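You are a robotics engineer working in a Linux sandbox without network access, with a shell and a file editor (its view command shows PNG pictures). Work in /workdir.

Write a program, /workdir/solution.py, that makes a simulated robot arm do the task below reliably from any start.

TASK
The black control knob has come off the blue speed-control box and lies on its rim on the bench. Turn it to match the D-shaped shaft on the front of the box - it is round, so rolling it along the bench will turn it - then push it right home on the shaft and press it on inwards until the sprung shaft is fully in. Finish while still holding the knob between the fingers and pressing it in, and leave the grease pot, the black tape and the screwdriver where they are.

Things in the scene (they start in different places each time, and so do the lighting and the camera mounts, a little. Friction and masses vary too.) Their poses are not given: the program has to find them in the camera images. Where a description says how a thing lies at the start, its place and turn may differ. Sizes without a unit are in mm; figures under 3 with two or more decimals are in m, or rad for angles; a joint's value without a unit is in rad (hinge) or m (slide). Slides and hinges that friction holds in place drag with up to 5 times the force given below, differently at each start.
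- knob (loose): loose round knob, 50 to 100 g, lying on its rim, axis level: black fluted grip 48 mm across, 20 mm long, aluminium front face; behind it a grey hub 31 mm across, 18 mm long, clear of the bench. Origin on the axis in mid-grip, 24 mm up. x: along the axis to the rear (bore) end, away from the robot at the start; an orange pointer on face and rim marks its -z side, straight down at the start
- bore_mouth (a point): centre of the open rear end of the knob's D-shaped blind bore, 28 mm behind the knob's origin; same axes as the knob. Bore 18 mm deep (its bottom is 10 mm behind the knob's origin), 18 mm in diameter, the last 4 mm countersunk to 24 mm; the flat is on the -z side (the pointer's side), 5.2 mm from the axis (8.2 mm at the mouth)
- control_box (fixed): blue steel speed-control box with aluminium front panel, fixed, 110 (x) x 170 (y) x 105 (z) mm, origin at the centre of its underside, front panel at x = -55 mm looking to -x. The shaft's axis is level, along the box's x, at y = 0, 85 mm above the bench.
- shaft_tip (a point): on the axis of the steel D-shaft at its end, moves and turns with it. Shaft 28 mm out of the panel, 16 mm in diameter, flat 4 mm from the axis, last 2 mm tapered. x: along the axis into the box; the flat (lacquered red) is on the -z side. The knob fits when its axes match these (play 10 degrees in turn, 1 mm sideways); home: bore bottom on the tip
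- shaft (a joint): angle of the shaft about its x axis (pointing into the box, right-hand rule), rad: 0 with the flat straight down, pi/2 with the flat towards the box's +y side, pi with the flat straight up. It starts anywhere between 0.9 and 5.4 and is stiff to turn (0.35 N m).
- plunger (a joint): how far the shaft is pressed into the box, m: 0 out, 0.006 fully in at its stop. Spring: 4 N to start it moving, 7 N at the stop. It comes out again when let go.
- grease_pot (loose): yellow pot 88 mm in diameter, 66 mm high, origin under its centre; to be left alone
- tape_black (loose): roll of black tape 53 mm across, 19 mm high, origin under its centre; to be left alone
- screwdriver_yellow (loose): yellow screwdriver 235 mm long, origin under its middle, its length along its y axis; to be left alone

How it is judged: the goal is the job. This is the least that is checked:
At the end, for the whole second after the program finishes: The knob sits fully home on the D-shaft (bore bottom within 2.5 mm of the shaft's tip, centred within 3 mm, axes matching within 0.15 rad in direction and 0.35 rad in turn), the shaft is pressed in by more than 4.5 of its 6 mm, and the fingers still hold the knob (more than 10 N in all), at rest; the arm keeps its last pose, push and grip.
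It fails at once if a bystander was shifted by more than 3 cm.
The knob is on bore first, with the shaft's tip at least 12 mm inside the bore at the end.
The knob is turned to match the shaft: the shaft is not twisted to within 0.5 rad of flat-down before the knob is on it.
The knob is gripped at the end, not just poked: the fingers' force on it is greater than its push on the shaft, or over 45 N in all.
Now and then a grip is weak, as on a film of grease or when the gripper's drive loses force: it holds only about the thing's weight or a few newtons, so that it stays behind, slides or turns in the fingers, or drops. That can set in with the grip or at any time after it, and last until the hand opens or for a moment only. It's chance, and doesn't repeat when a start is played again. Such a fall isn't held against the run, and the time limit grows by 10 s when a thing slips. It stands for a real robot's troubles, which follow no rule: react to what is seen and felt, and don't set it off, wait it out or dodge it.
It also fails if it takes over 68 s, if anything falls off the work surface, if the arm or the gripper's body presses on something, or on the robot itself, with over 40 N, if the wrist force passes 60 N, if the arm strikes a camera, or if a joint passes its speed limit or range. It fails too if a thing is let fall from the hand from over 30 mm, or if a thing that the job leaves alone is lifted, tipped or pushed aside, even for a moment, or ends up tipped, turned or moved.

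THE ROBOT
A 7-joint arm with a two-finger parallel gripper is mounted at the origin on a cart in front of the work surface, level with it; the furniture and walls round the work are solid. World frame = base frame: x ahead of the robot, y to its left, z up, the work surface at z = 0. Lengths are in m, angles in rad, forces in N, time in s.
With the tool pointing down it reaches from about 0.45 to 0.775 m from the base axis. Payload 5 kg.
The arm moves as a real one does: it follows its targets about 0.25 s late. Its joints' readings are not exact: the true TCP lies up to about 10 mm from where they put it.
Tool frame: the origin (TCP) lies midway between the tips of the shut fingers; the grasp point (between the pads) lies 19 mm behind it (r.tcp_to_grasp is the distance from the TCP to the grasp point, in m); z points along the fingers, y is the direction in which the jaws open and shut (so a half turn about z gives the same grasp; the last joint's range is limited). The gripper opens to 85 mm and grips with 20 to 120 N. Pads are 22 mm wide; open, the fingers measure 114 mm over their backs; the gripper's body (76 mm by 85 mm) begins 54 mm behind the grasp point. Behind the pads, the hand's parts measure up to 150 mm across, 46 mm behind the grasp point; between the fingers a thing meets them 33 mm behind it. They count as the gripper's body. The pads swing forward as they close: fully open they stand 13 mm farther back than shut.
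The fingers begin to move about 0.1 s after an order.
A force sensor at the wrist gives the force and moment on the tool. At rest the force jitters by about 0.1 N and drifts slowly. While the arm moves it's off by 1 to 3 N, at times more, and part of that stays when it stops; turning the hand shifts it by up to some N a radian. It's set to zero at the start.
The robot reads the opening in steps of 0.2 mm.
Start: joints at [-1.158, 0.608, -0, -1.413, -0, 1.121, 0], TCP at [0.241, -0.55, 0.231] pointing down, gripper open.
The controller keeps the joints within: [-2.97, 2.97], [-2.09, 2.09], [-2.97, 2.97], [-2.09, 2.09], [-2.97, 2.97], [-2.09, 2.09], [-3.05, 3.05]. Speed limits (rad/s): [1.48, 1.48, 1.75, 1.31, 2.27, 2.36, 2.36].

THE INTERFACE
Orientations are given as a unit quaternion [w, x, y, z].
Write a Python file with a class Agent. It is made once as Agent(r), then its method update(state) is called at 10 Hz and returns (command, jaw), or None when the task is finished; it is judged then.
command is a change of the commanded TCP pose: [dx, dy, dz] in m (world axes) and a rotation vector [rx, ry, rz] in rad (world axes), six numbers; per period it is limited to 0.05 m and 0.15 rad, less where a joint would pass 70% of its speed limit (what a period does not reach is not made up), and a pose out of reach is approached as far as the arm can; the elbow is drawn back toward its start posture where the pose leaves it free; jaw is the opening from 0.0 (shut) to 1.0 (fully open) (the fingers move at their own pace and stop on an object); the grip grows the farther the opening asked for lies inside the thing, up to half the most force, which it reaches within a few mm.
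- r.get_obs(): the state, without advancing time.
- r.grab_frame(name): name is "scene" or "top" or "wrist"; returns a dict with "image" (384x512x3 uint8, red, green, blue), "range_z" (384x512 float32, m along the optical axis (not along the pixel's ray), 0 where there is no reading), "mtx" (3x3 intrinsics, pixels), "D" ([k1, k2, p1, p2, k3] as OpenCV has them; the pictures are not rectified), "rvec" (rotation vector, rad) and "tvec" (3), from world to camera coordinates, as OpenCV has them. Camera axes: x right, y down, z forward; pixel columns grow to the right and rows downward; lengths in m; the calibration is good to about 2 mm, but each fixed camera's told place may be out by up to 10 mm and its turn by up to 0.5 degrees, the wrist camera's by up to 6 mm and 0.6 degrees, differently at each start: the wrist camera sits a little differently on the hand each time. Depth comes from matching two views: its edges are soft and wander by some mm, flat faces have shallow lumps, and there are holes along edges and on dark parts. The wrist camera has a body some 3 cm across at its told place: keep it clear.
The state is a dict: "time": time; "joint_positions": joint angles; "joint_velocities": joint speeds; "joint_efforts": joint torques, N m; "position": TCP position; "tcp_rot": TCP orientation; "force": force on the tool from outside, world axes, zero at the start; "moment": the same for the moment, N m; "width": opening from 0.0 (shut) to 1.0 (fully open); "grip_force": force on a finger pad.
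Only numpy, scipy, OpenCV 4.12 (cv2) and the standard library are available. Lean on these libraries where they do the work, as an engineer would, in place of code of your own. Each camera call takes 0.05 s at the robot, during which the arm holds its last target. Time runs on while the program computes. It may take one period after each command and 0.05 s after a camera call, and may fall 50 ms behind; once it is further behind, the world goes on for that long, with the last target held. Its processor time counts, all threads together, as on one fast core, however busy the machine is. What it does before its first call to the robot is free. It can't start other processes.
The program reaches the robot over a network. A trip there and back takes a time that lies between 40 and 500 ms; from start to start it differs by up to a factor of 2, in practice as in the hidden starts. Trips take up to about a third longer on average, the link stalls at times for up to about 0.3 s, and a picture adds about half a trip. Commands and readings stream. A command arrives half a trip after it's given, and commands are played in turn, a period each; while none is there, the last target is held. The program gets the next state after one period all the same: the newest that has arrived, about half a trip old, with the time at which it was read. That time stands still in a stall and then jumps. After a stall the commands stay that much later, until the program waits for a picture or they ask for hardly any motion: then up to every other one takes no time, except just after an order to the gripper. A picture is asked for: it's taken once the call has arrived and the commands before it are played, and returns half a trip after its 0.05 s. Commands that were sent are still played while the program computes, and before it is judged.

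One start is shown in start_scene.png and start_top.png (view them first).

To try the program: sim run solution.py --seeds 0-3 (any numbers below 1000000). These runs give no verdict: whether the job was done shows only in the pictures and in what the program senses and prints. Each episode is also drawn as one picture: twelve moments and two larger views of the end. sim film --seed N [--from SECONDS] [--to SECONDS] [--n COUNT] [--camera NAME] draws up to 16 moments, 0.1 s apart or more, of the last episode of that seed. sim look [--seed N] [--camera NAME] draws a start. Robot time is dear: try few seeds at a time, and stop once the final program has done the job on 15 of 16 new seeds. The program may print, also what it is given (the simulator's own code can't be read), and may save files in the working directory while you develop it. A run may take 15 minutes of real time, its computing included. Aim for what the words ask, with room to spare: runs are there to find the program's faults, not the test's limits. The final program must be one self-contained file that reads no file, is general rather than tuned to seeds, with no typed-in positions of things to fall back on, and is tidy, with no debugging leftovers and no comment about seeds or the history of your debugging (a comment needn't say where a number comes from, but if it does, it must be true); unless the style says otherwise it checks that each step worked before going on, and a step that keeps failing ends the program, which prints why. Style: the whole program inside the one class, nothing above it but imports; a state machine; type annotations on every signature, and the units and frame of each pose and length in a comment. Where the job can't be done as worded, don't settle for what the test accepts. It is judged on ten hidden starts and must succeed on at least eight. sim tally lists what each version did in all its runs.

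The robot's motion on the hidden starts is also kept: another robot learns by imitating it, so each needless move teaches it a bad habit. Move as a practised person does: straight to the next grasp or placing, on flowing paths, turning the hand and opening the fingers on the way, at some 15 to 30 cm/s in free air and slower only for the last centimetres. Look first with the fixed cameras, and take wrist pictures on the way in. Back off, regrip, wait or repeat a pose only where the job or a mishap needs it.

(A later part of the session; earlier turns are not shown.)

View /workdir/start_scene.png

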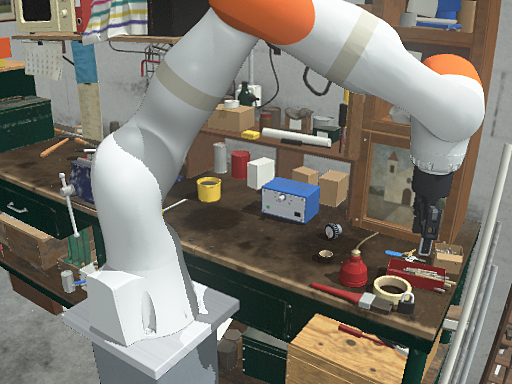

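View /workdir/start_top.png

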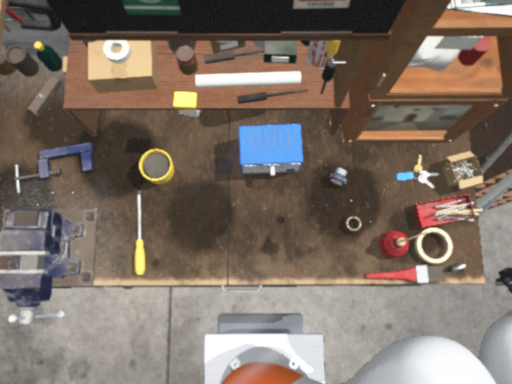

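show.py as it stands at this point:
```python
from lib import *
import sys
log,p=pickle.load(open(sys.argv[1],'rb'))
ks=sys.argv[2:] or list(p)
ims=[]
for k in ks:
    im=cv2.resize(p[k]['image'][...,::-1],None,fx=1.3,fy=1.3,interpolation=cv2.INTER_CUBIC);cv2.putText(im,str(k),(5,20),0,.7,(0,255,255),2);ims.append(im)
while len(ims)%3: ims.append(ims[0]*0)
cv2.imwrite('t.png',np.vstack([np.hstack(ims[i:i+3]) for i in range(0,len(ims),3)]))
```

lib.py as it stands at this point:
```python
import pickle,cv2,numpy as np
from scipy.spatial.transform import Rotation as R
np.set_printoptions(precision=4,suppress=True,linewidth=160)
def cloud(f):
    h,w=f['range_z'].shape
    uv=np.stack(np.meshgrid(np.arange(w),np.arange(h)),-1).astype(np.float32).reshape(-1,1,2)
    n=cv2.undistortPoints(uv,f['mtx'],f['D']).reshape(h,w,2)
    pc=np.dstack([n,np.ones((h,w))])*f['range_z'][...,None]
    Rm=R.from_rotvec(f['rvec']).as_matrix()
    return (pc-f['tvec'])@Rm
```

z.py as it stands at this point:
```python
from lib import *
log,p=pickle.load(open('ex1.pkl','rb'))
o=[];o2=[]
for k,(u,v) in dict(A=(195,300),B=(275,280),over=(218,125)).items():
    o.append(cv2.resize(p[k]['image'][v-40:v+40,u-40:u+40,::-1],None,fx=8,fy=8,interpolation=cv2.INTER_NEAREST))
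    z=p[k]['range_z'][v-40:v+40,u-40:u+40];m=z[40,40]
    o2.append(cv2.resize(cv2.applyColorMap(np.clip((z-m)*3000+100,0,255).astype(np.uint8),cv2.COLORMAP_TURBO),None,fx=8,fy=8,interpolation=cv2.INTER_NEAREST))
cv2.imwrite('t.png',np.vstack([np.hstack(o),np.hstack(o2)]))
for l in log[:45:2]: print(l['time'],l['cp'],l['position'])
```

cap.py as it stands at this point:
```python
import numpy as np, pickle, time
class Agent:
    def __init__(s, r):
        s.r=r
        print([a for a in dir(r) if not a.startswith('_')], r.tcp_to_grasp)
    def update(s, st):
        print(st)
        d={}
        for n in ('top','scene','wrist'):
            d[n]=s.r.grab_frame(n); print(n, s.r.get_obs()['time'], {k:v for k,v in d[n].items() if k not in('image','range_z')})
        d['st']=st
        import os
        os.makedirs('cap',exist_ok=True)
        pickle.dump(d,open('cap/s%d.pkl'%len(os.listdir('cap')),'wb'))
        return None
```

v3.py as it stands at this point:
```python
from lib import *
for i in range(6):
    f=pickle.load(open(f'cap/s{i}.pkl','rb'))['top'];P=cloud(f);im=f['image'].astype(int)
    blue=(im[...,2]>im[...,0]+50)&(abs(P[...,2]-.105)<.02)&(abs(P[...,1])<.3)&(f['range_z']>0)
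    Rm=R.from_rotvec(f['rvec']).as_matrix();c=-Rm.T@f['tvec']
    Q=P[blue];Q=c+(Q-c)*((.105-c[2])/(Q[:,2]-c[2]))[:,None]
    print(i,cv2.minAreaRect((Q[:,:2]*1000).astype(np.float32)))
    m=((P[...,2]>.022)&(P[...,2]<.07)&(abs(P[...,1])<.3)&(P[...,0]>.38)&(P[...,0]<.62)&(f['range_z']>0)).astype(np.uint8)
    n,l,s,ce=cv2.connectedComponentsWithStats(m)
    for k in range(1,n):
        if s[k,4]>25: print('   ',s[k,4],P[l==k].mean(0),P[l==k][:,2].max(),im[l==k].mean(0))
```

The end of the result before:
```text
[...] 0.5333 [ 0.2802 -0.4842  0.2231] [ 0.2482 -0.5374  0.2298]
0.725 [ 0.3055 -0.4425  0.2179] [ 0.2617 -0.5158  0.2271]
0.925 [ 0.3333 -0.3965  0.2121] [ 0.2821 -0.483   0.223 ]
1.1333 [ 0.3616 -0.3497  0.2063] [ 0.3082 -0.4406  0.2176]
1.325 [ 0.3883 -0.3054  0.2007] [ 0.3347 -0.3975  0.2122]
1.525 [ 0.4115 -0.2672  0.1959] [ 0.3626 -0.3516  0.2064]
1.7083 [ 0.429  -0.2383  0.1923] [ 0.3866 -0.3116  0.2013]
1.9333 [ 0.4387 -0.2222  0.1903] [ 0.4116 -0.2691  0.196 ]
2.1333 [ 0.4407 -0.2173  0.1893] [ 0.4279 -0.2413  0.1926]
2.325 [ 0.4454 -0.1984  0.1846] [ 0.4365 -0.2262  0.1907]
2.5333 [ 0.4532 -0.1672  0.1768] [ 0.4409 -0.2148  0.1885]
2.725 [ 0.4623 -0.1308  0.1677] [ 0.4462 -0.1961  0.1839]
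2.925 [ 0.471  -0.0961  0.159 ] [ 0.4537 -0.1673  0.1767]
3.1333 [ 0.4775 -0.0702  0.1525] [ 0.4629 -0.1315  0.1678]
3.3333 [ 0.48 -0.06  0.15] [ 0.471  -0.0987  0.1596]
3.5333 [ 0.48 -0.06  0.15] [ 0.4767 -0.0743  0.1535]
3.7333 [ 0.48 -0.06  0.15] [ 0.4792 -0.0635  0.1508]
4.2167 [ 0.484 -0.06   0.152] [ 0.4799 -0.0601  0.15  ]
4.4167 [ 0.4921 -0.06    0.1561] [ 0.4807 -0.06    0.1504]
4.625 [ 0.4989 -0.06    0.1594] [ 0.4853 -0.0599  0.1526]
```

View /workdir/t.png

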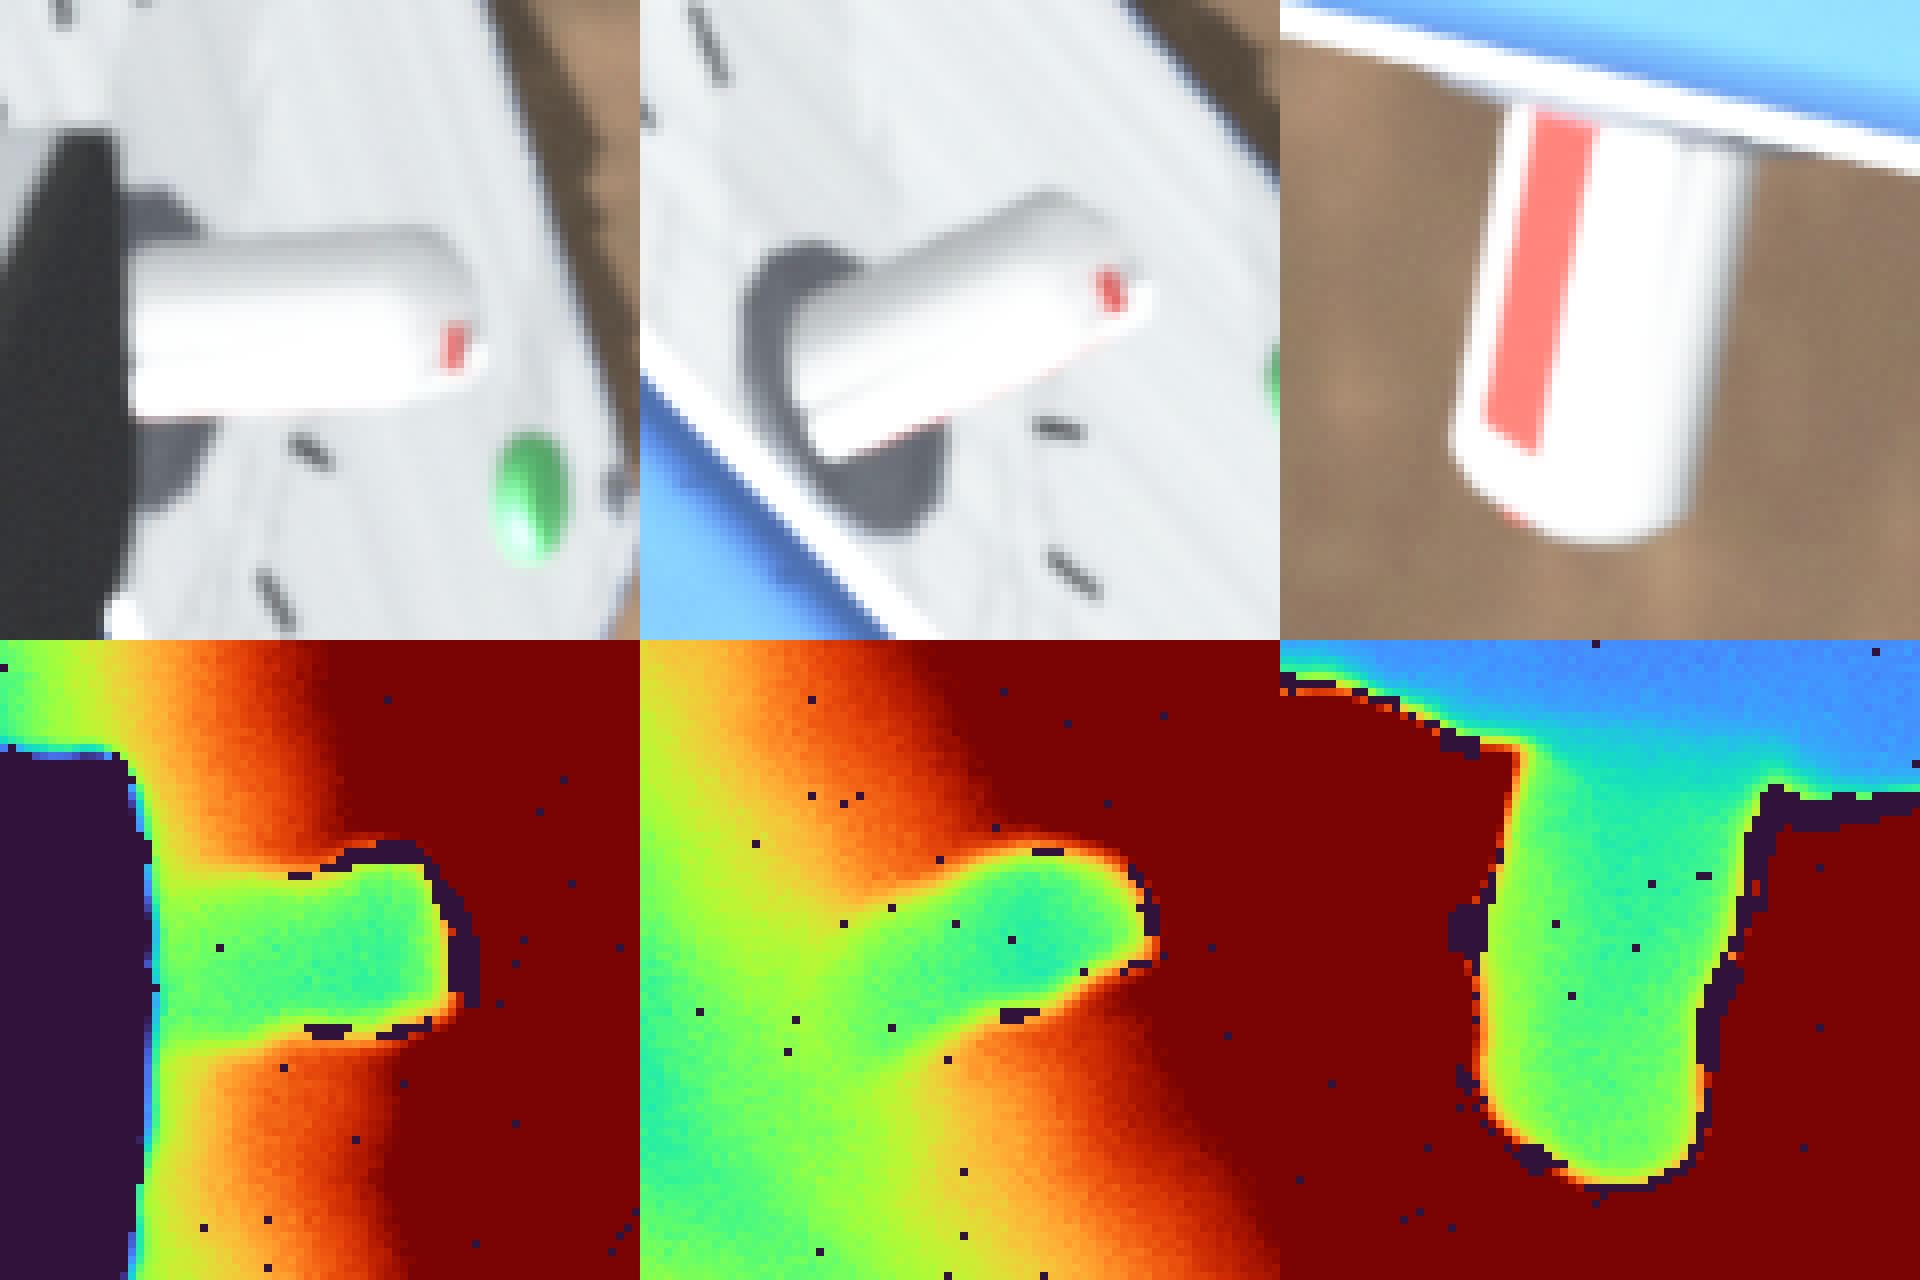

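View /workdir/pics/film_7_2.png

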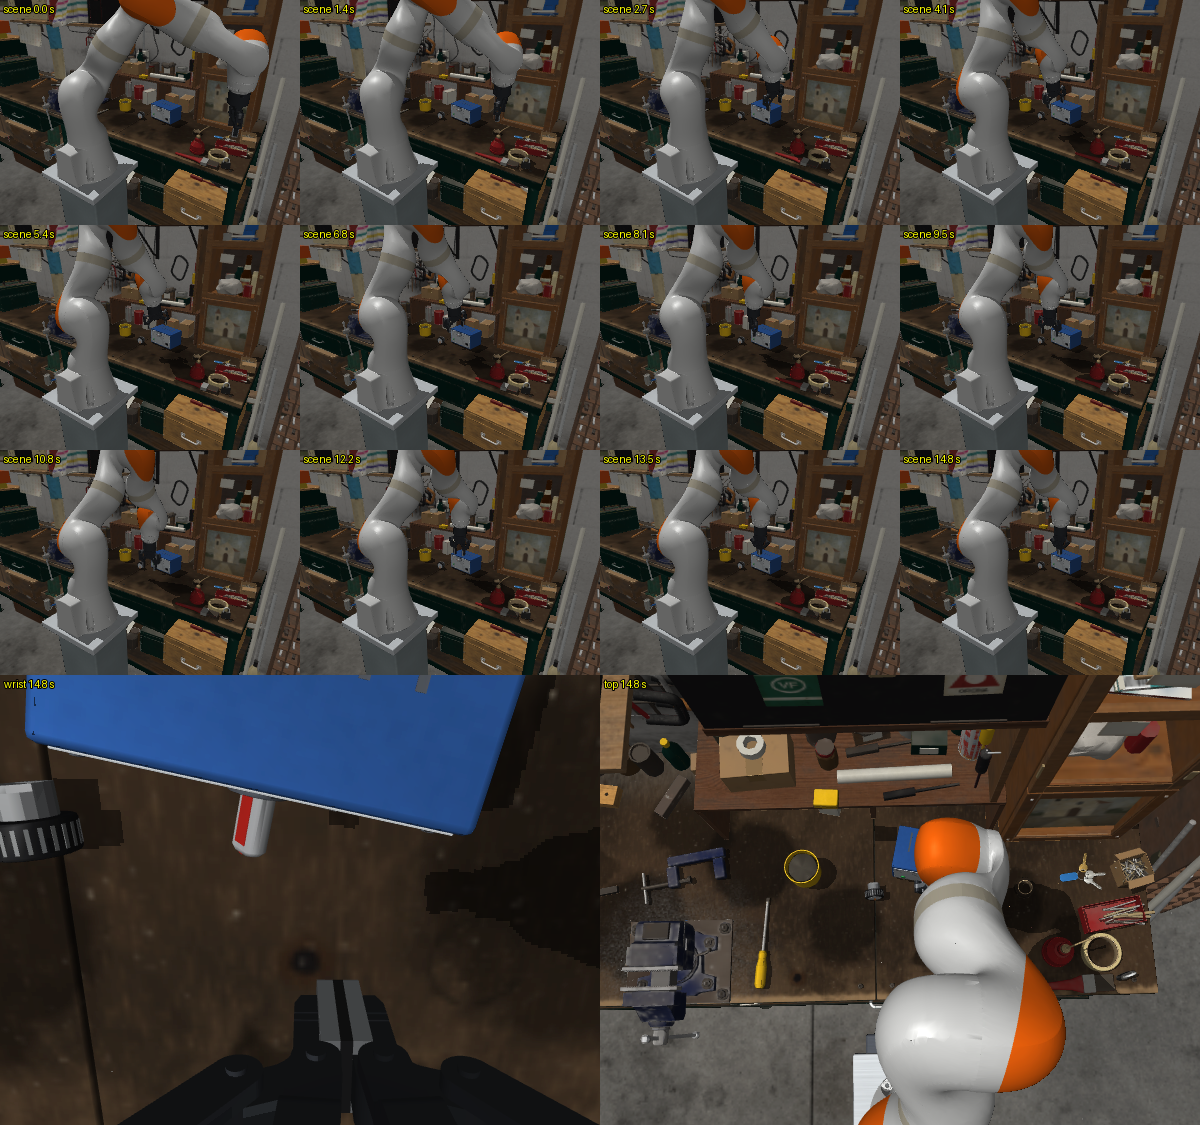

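```bash
cd /workdir; cat exbase.py > ex2.py; cat >> ex2.py <<'E'
    out='ex2.pkl'
    def script(s):
        yield from s.move([.44,-.15,.2],hand(-10),v=.3)
        yield from s.move([.48,.085,.135],hand(11));yield from s.wait(4);s.pic('over')
        H=hand(-10);ax=np.array([np.cos(-.175),np.sin(-.175),0]);lat=np.array([-ax[1],ax[0],0])
        k=np.array([.491,.002,0.])
        yield from s.move(k+[0,0,.075],H);yield from s.wait(4);s.pic('hover')
        import cv2
        f=s.pics['hover'];h,w=384,512
        uv=np.stack(np.meshgrid(np.arange(w),np.arange(h)),-1).astype(np.float32).reshape(-1,1,2)
        n=cv2.undistortPoints(uv,f['mtx'],f['D']).reshape(h,w,2)
        P=(np.dstack([n,np.ones((h,w))])*f['range_z'][...,None]-f['tvec'])@R.from_rotvec(f['rvec']).as_matrix()
        P=P[f['range_z']>0];zb=np.median(P[:,2]);Q=P[(P[:,2]>zb+.042)&(P[:,2]<zb+.055)&(np.linalg.norm(P[:,:2]-k[:2],axis=1)<.035)]
        print(zb,Q.mean(0),len(Q));k=np.r_[Q.mean(0)[:2],zb]
        yield from s.move(k+[0,0,.010],H,v=.1);s.jaw=53/85;yield from s.wait(10);s.pic('caged')
        for i in range(1,4):
            yield from s.move(k+[0,0,.010]-lat*.025*i,H,v=.05);yield from s.wait(4);s.pic('roll%d'%i)
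        s.pic('scene','scene')
        s.jaw=.4;yield from s.wait(10);s.pic('grip')
        yield from s.move([.495,.073,.071],hand(11));yield from s.wait(4);s.pic('pre')
E
sim run ex2.py --seeds 1; python3 show.py ex2.pkl
```

View /workdir/t.png

```text
seed 1: ran (17.19 s, 0.09 s of it while the program computed)
  peaks (forces smoothed over 0.04 s; joint_speed as a share of its limit): {'wrist_N': 12.73, 'joint_speed': 0.32}
  printed:
    over t 4.74 err [-0.0533 -0.3885  0.121 ] q [-0.01  0.54  0.24 -1.85 -0.17  0.77  0.13] F [1.3 3.6 0. ] w 85.0 0.0
    hover t 6.12 err [-0.06    0.5826  0.4217] q [-0.05  0.65  0.07 -1.86 -0.08  0.64  0.24] F [ 1.4  2.9 -0. ] w 85.0 0.0
    0.006354455305966627 [ 0.5045 -0.0045  0.052 ] 2932
    caged t 8.41 err [-0.0266 -0.0379 -0.0004] q [-0.04  0.78  0.04 -1.81 -0.05  0.55  0.2 ] F [1.3 2.9 0.3] w 53.1 0.0
    roll1 t 9.79 err [0.0089 0.1887 0.0186] q [-0.08  0.78  0.03 -1.82 -0.04  0.54  0.15] F [1.4 2.8 0.2] w 53.1 0.018526841886341572
    roll2 t 11.18 err [0.0467 0.1999 0.0308] q [-0.12  0.78  0.02 -1.83 -0.03  0.54  0.09] F [ 1.5  2.9 -0.1] w 53.1 0.01838962663896382
    roll3 t 12.57 err [0.0169 0.1239 0.015 ] q [-0.17  0.78  0.02 -1.83 -0.03  0.53  0.04] F [1.3 3.  0.4] w 53.1 0.015562073676846921
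    scene t 12.75 err [0.0078 0.0011 0.0149] q [-0.17  0.78  0.02 -1.83 -0.02  0.53  0.04] F [1.1 2.8 0.2] w 53.1 0.01698535052128136
    grip t 13.93 err [ 0.0669 -0.0206  0.2338] q [-0.17  0.77  0.01 -1.83 -0.02  0.53  0.03] F [-1.   3.8 12.7] w 46.0 59.378310441970825
    pre t 15.85 err [-0.0368 -0.3452 -0.1271] q [ 0.09  0.67  0.08 -1.83 -0.08  0.65  0.02] F [ 1.   3.9 -0.5] w 45.8 61.37771129608154
seed 1 drawn, picture: /workdir/pics/film_8_1.png
1 run
```

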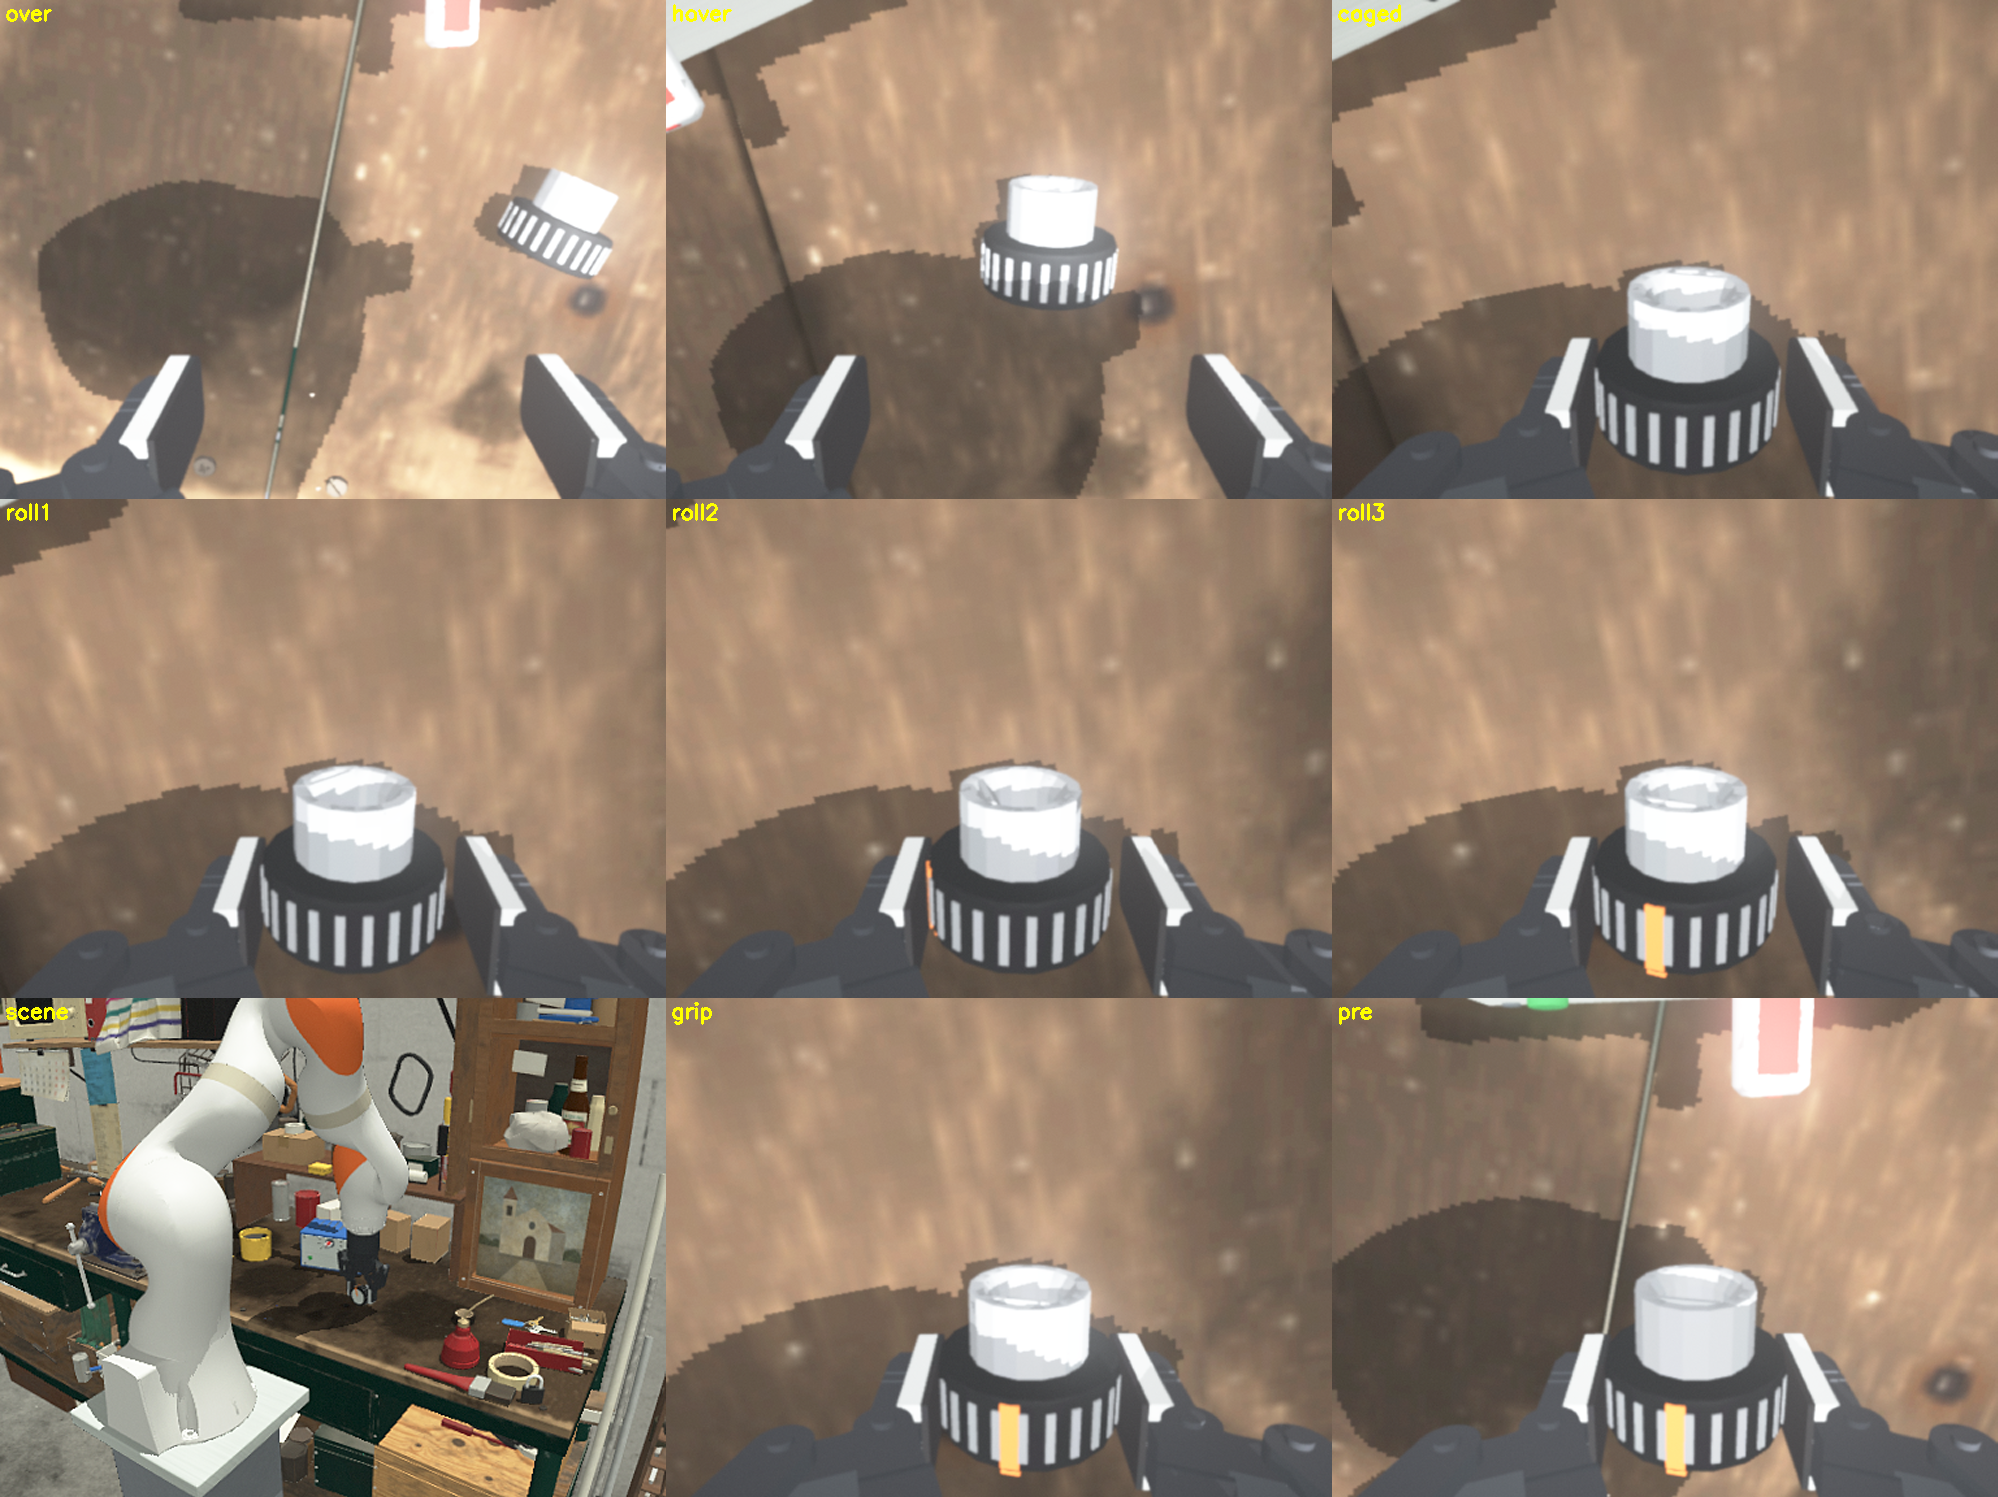

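```bash
cd /workdir; cat > z.py <<'E'
from lib import *
log,p=pickle.load(open('ex2.pkl','rb'))
o=[];o2=[]
for k,(u,v) in dict(hover=(295,185),roll2=(272,285),pre=(280,285)).items():
    o.append(cv2.resize(p[k]['image'][v-95:v+95,u-105:u+105,::-1],None,fx=3,fy=3,interpolation=cv2.INTER_NEAREST))
    z=p[k]['range_z'][v-95:v+95,u-105:u+105];m=np.median(z[85:105,95:115]);print(m,p[k]['range_z'][p[k]['range_z']>0].min())
    o2.append(cv2.resize(cv2.applyColorMap(np.clip((z-m)*4000+100,0,255).astype(np.uint8),cv2.COLORMAP_TURBO),None,fx=3,fy=3,interpolation=cv2.INTER_NEAREST))
cv2.imwrite('t.png',np.vstack([np.hstack(o),np.hstack(o2)]))
for k in p:
    f=p[k];P=cloud(f)[f['range_z']>0];z=np.median(P[:,2]);Q=P[abs(P[:,2]-z)<.004]
    c=np.linalg.lstsq(np.c_[Q[:,:2]-Q[:,:2].mean(0),np.ones(len(Q))],Q[:,2],rcond=None);print(k,c[0],np.sqrt(c[1]/len(Q)))
for l in log[-45:-20]: print('%.2f'%l['time'],l['jaw'],'%.1f %.1f'%(l['width']*85,l['grip_force']),l['force'],l['position']-l['cp'])
E
python3 z.py
```

View /workdir/t.png

```text
0.1796746 0.0833205
0.12809058 0.08280715
0.12872636 0.08274537
over [0.0147 0.0038 0.006 ] [0.0008]
hover [0.0155 0.002  0.006 ] [0.0008]
caged [0.0155 0.0025 0.0063] [0.0007]
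roll1 [0.0146 0.0023 0.0063] [0.0007]
roll2 [0.0147 0.0015 0.0063] [0.0007]
roll3 [0.0146 0.0007 0.0063] [0.0007]
scene [-0.0003 -0.0002  0.1086] [0.0023]
grip [0.0146 0.0006 0.0062] [0.0007]
pre [0.0142 0.0042 0.0063] [0.0007]
10.49 0.6235294117647059 53.1 0.0 [ 1.6437  2.7799 -0.1722] [0.0022 0.0121 0.    ]
10.59 0.6235294117647059 53.1 0.0 [ 1.5852  2.8515 -0.1922] [0.0016 0.0091 0.    ]
10.69 0.6235294117647059 53.1 0.0 [ 1.2456  2.2502 -0.0242] [0.001  0.0055 0.    ]
10.79 0.6235294117647059 53.1 0.0 [1.2618 2.8321 0.1478] [0.0006 0.0029 0.    ]
10.89 0.6235294117647059 53.1 0.0 [ 1.355   2.9588 -0.0571] [0.0003 0.0015 0.    ]
10.99 0.6235294117647059 53.1 0.0 [ 1.7047  2.6968 -0.1192] [0.0001 0.0007 0.    ]
11.28 0.6235294117647059 53.1 0.0 [1.6124 2.8099 0.0333] [0.0002 0.0011 0.    ]
11.38 0.6235294117647059 53.1 0.0 [1.6948 2.9457 0.0151] [0.0007 0.0038 0.    ]
11.48 0.6235294117647059 53.1 0.0 [1.5222 3.0647 0.082 ] [0.0013 0.0073 0.    ]
11.58 0.6235294117647059 53.1 0.0 [1.5758 3.1794 0.0855] [0.0019 0.0105 0.    ]
11.68 0.6235294117647059 53.1 0.0 [ 1.1437  2.6099 -0.1877] [0.0022 0.0126 0.    ]
11.78 0.6235294117647059 53.1 0.0 [ 1.6715  3.0596 -0.3082] [0.0024 0.0132 0.    ]
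11.88 0.6235294117647059 53.1 0.0 [1.023  3.1793 0.3482] [ 0.0021  0.0121 -0.    ]
11.98 0.6235294117647059 53.1 0.0 [ 1.7323  2.1574 -0.1718] [ 0.0016  0.0091 -0.    ]
12.08 0.6235294117647059 53.1 0.0 [ 1.6877  2.5216 -0.5836] [0.001  0.0056 0.    ]
12.18 0.6235294117647059 53.1 0.0 [1.249  2.6809 0.0615] [0.0005 0.0029 0.    ]
12.28 0.6235294117647059 53.1 0.0 [ 1.4171  2.7715 -0.0542] [0.0003 0.0014 0.    ]
12.38 0.6235294117647059 53.1 0.0 [ 1.3472  2.6266 -0.0156] [0.0001 0.0007 0.    ]
12.85 0.4 53.1 0.0 [1.4468 3.1766 0.5036] [0. 0. 0.]
12.94 0.4 52.4 0.3 [1.12   3.879  0.6741] [-0.  0.  0.]
13.05 0.4 46.0 59.3 [-1.0272  3.4327 12.95  ] [ 0.0001 -0.      0.0002]
13.15 0.4 46.0 59.4 [-0.9602  3.388  12.5772] [ 0.0001 -0.      0.0002]
13.25 0.4 46.0 59.4 [-0.8094  3.4725 12.6757] [ 0.0001 -0.      0.0003]
13.35 0.4 46.0 59.4 [-0.6965  3.7334 12.7397] [ 0.     -0.      0.0002]
13.45 0.4 46.0 59.4 [-0.7449  3.2764 12.5717] [0.0001 0.     0.0002]
```

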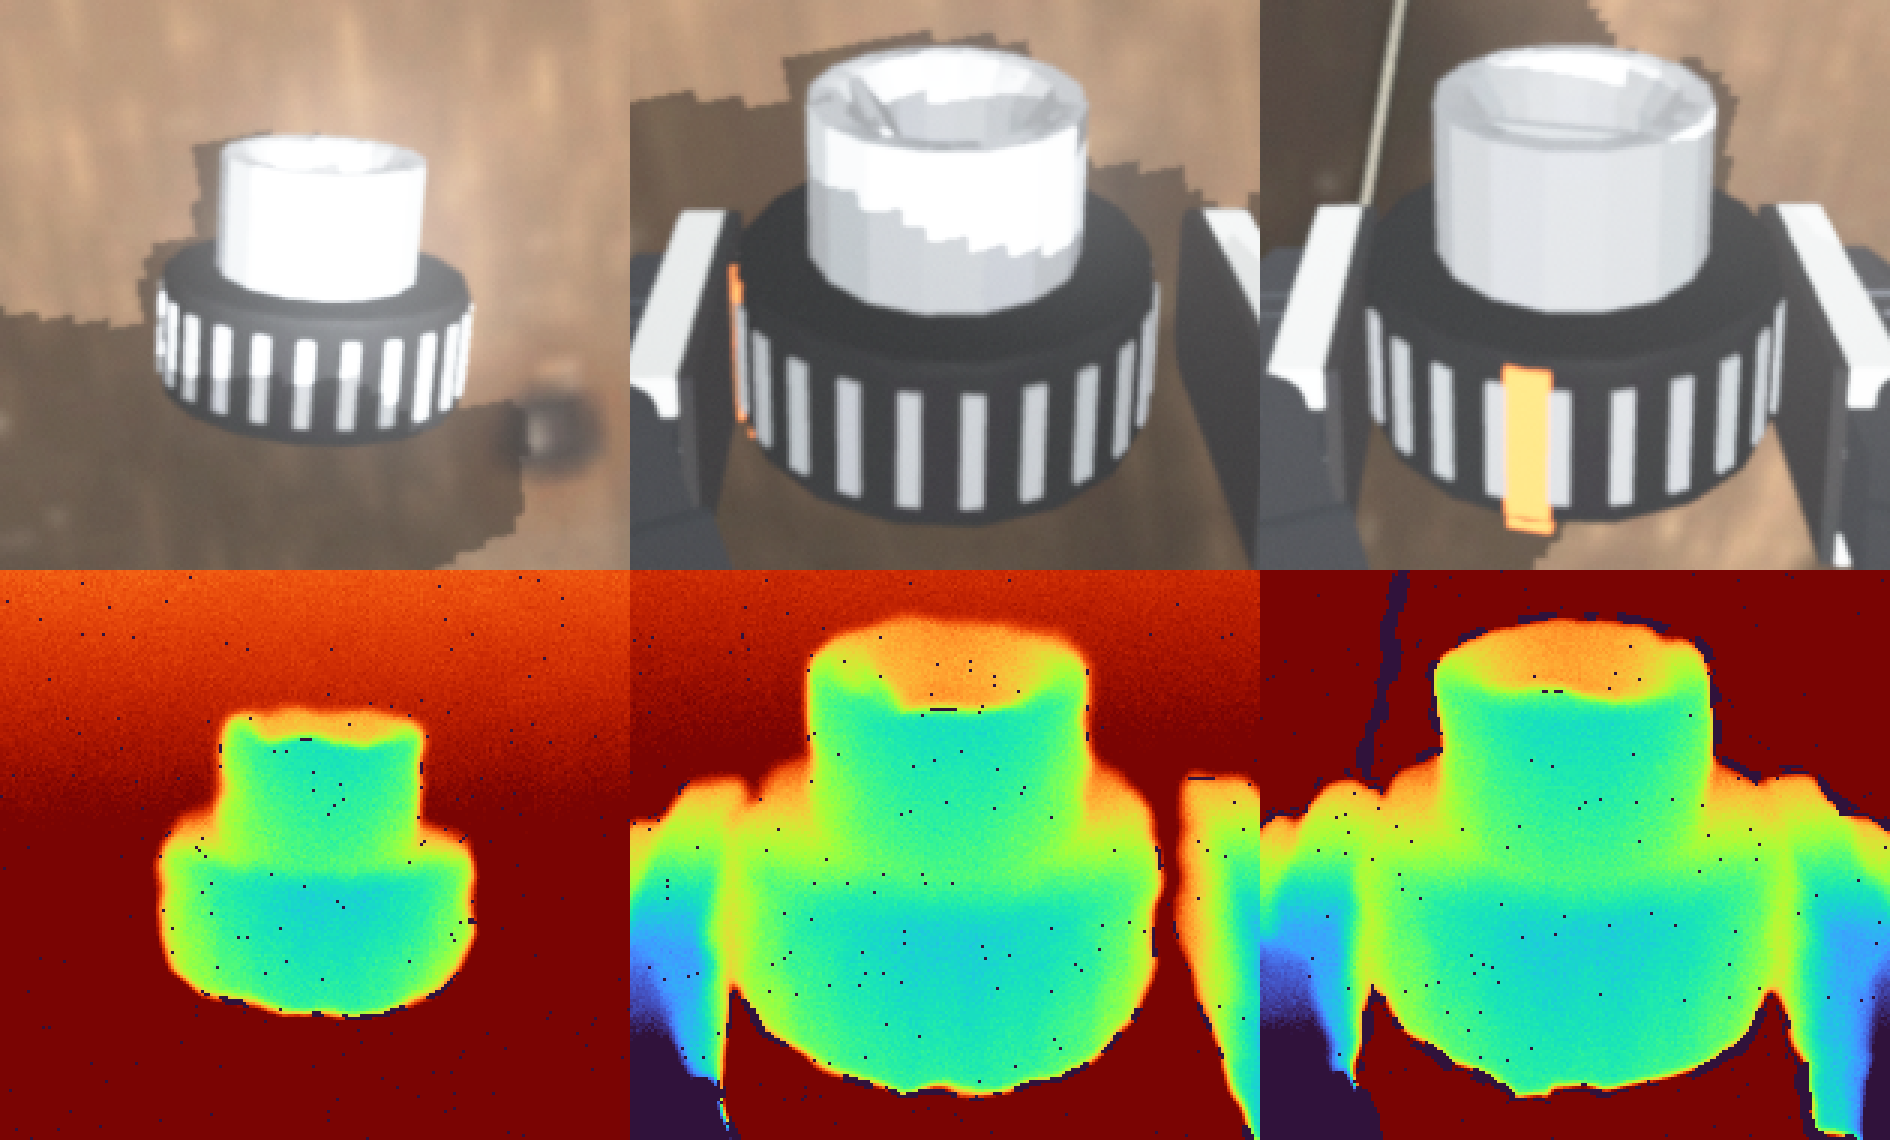

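```bash
cd /workdir; cat > cap.py <<'E'
import numpy as np, pickle
class Agent:
    def __init__(s, r): s.r=r
    def update(s, st):
        d={n:s.r.grab_frame(n) for n in ('top','wrist')};d['st']=st
        name='cap/c%d.pkl'%(int(d['top']['tvec'][0]*1e8)%100000);print(name)
        pickle.dump(d,open(name,'wb'))
E
sim run cap.py --seeds 6-19 > o.txt; python3 - <<'E'
import re,os
for s,n in re.findall(r'seed (\d+): ran.*?(cap/c\d+.pkl)',open('o.txt').read(),re.S): os.rename(n,f'cap/s{s}.pkl')
from lib import *
T=[cv2.resize(pickle.load(open(f'cap/s{i}.pkl','rb'))['top']['image'][100:290,110:410,::-1],None,fx=1.6,fy=1.6,interpolation=cv2.INTER_CUBIC) for i in range(4,20)]
cv2.imwrite('t.png',np.vstack([np.hstack(T[i:i+4]) for i in range(0,16,4)]))
E
```

View /workdir/t.png

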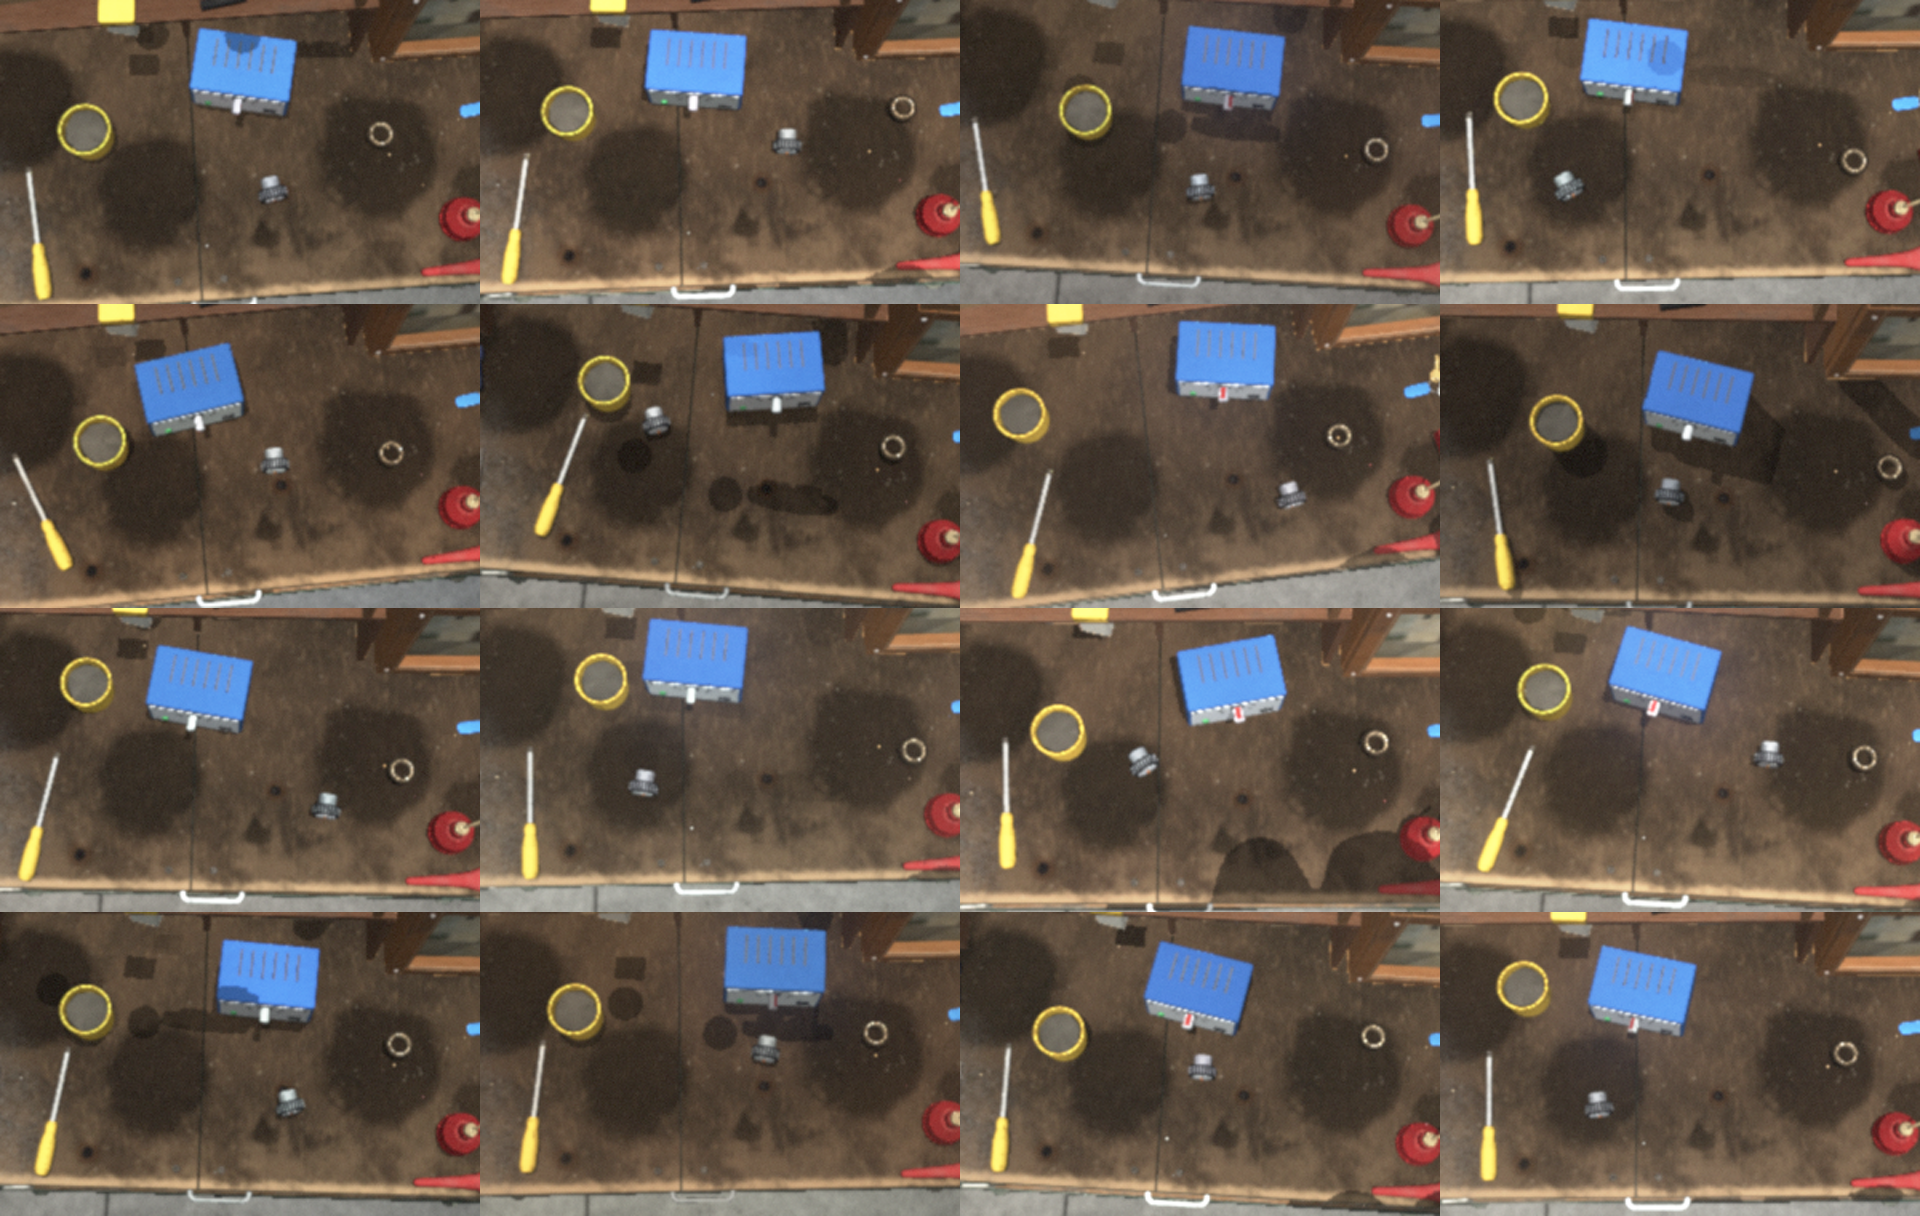

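```bash
cd /workdir; cat > z.py <<'E'
from lib import *
o=[]
for i in list(range(20)):
    d=pickle.load(open(f'cap/s{i}.pkl','rb'));f=d['wrist'];st=d['st']
    P=(cloud(f)-st['position'])@R.from_quat(st['tcp_rot'],scalar_first=True).as_matrix()*1000
    ok=(f['range_z']>0)&(P[...,2]<0)&(P[...,2]>-45)
    g=f['image'].min(2).astype(float)
    out=[]
    for s in(-1,1):
        m=ok&(s*P[...,1]>30)&(s*P[...,1]<62)
        lo,hi=np.percentile(g[m],[20,95]);b=m&(g>(lo+hi)/2)
        b=cv2.morphologyEx(b.astype(np.uint8),cv2.MORPH_OPEN,np.ones((3,3),np.uint8))>0
        out+=[np.median(P[b],0),[b.sum(),lo,hi]]
        vis=f['image'].copy() if s<0 else vis;vis[b]=(255,0,0)
    o.append(vis[250:,:,::-1])
    print(i,np.concatenate(out).round(1))
cv2.imwrite('t.png',np.vstack([np.hstack(o[i:i+4]) for i in range(0,20,4)]))
E
python3 z.py
```

View /workdir/t.png

```text
0 [  7.9 -45.  -34.6 797.   33.  127.    8.3  48.6 -34.6 787.   31.  123. ]
1 [  8.8 -51.1 -33.8 810.   32.  161.    9.   42.5 -33.1 776.   44.  158. ]
2 [ 12.  -46.7 -34.5 776.   39.  140.   12.2  46.4 -33.9 729.   37.  136. ]
3 [  6.6 -46.4 -33.1 895.   26.  115.    6.2  47.5 -33.5 866.   25.  112. ]
4 [ 12.2 -46.9 -31.8 891.   36.  123.   12.6  46.6 -32.4 915.   31.  119. ]
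5 [ 15.8 -45.4 -32.9 801.   28.  115.   15.6  47.5 -32.7 814.   28.  127. ]
6 [ 11.5 -45.  -35.8 686.   23.  118.   11.6  48.  -35.6 656.   21.  109. ]
7 [ 10.9 -48.9 -33.1 810.   25.  103.   11.6  44.6 -34.3 798.   23.  101. ]
8 [  9.8 -49.4 -33.3 813.   28.  128.    9.5  44.3 -33.4 743.   27.  133. ]
9 [ 11.5 -44.6 -35.  828.   35.6 125.   11.3  48.8 -34.9 746.   32.  108. ]
10 [  7.7 -50.6 -32.2 892.   34.  140.    8.2  42.6 -31.6 889.   33.  150. ]
11 [  6.8 -45.5 -34.  880.   33.  144.    6.9  47.4 -33.9 838.   33.  140. ]
12 [ 13.3 -47.5 -35.  745.   29.  121.   12.8  46.5 -34.7 702.   30.  117. ]
13 [ 10.7 -44.3 -34.3 771.   45.  147.   10.7  49.7 -34.2 806.   39.  140. ]
14 [  8.1 -45.9 -33.3 831.   35.  130.    8.2  48.3 -33.4 854.   45.  130. ]
15 [ 12.6 -52.3 -33.9 687.   36.  122.   12.3  41.2 -34.7 699.   36.  126. ]
16 [  8.5 -47.9 -34.3 803.   40.  131.    8.3  45.4 -34.4 694.   41.  109. ]
17 [ 15.1 -48.1 -34.8 730.   29.  134.   14.7  45.3 -34.7 683.   28.  130. ]
18 [  8.6 -45.9 -36.3 748.   34.  130.    8.2  47.  -35.8 729.   32.  126. ]
19 [  9.9 -49.9 -33.5 837.   58.  142.    9.2  43.5 -33.  804.   31.  135. ]
```

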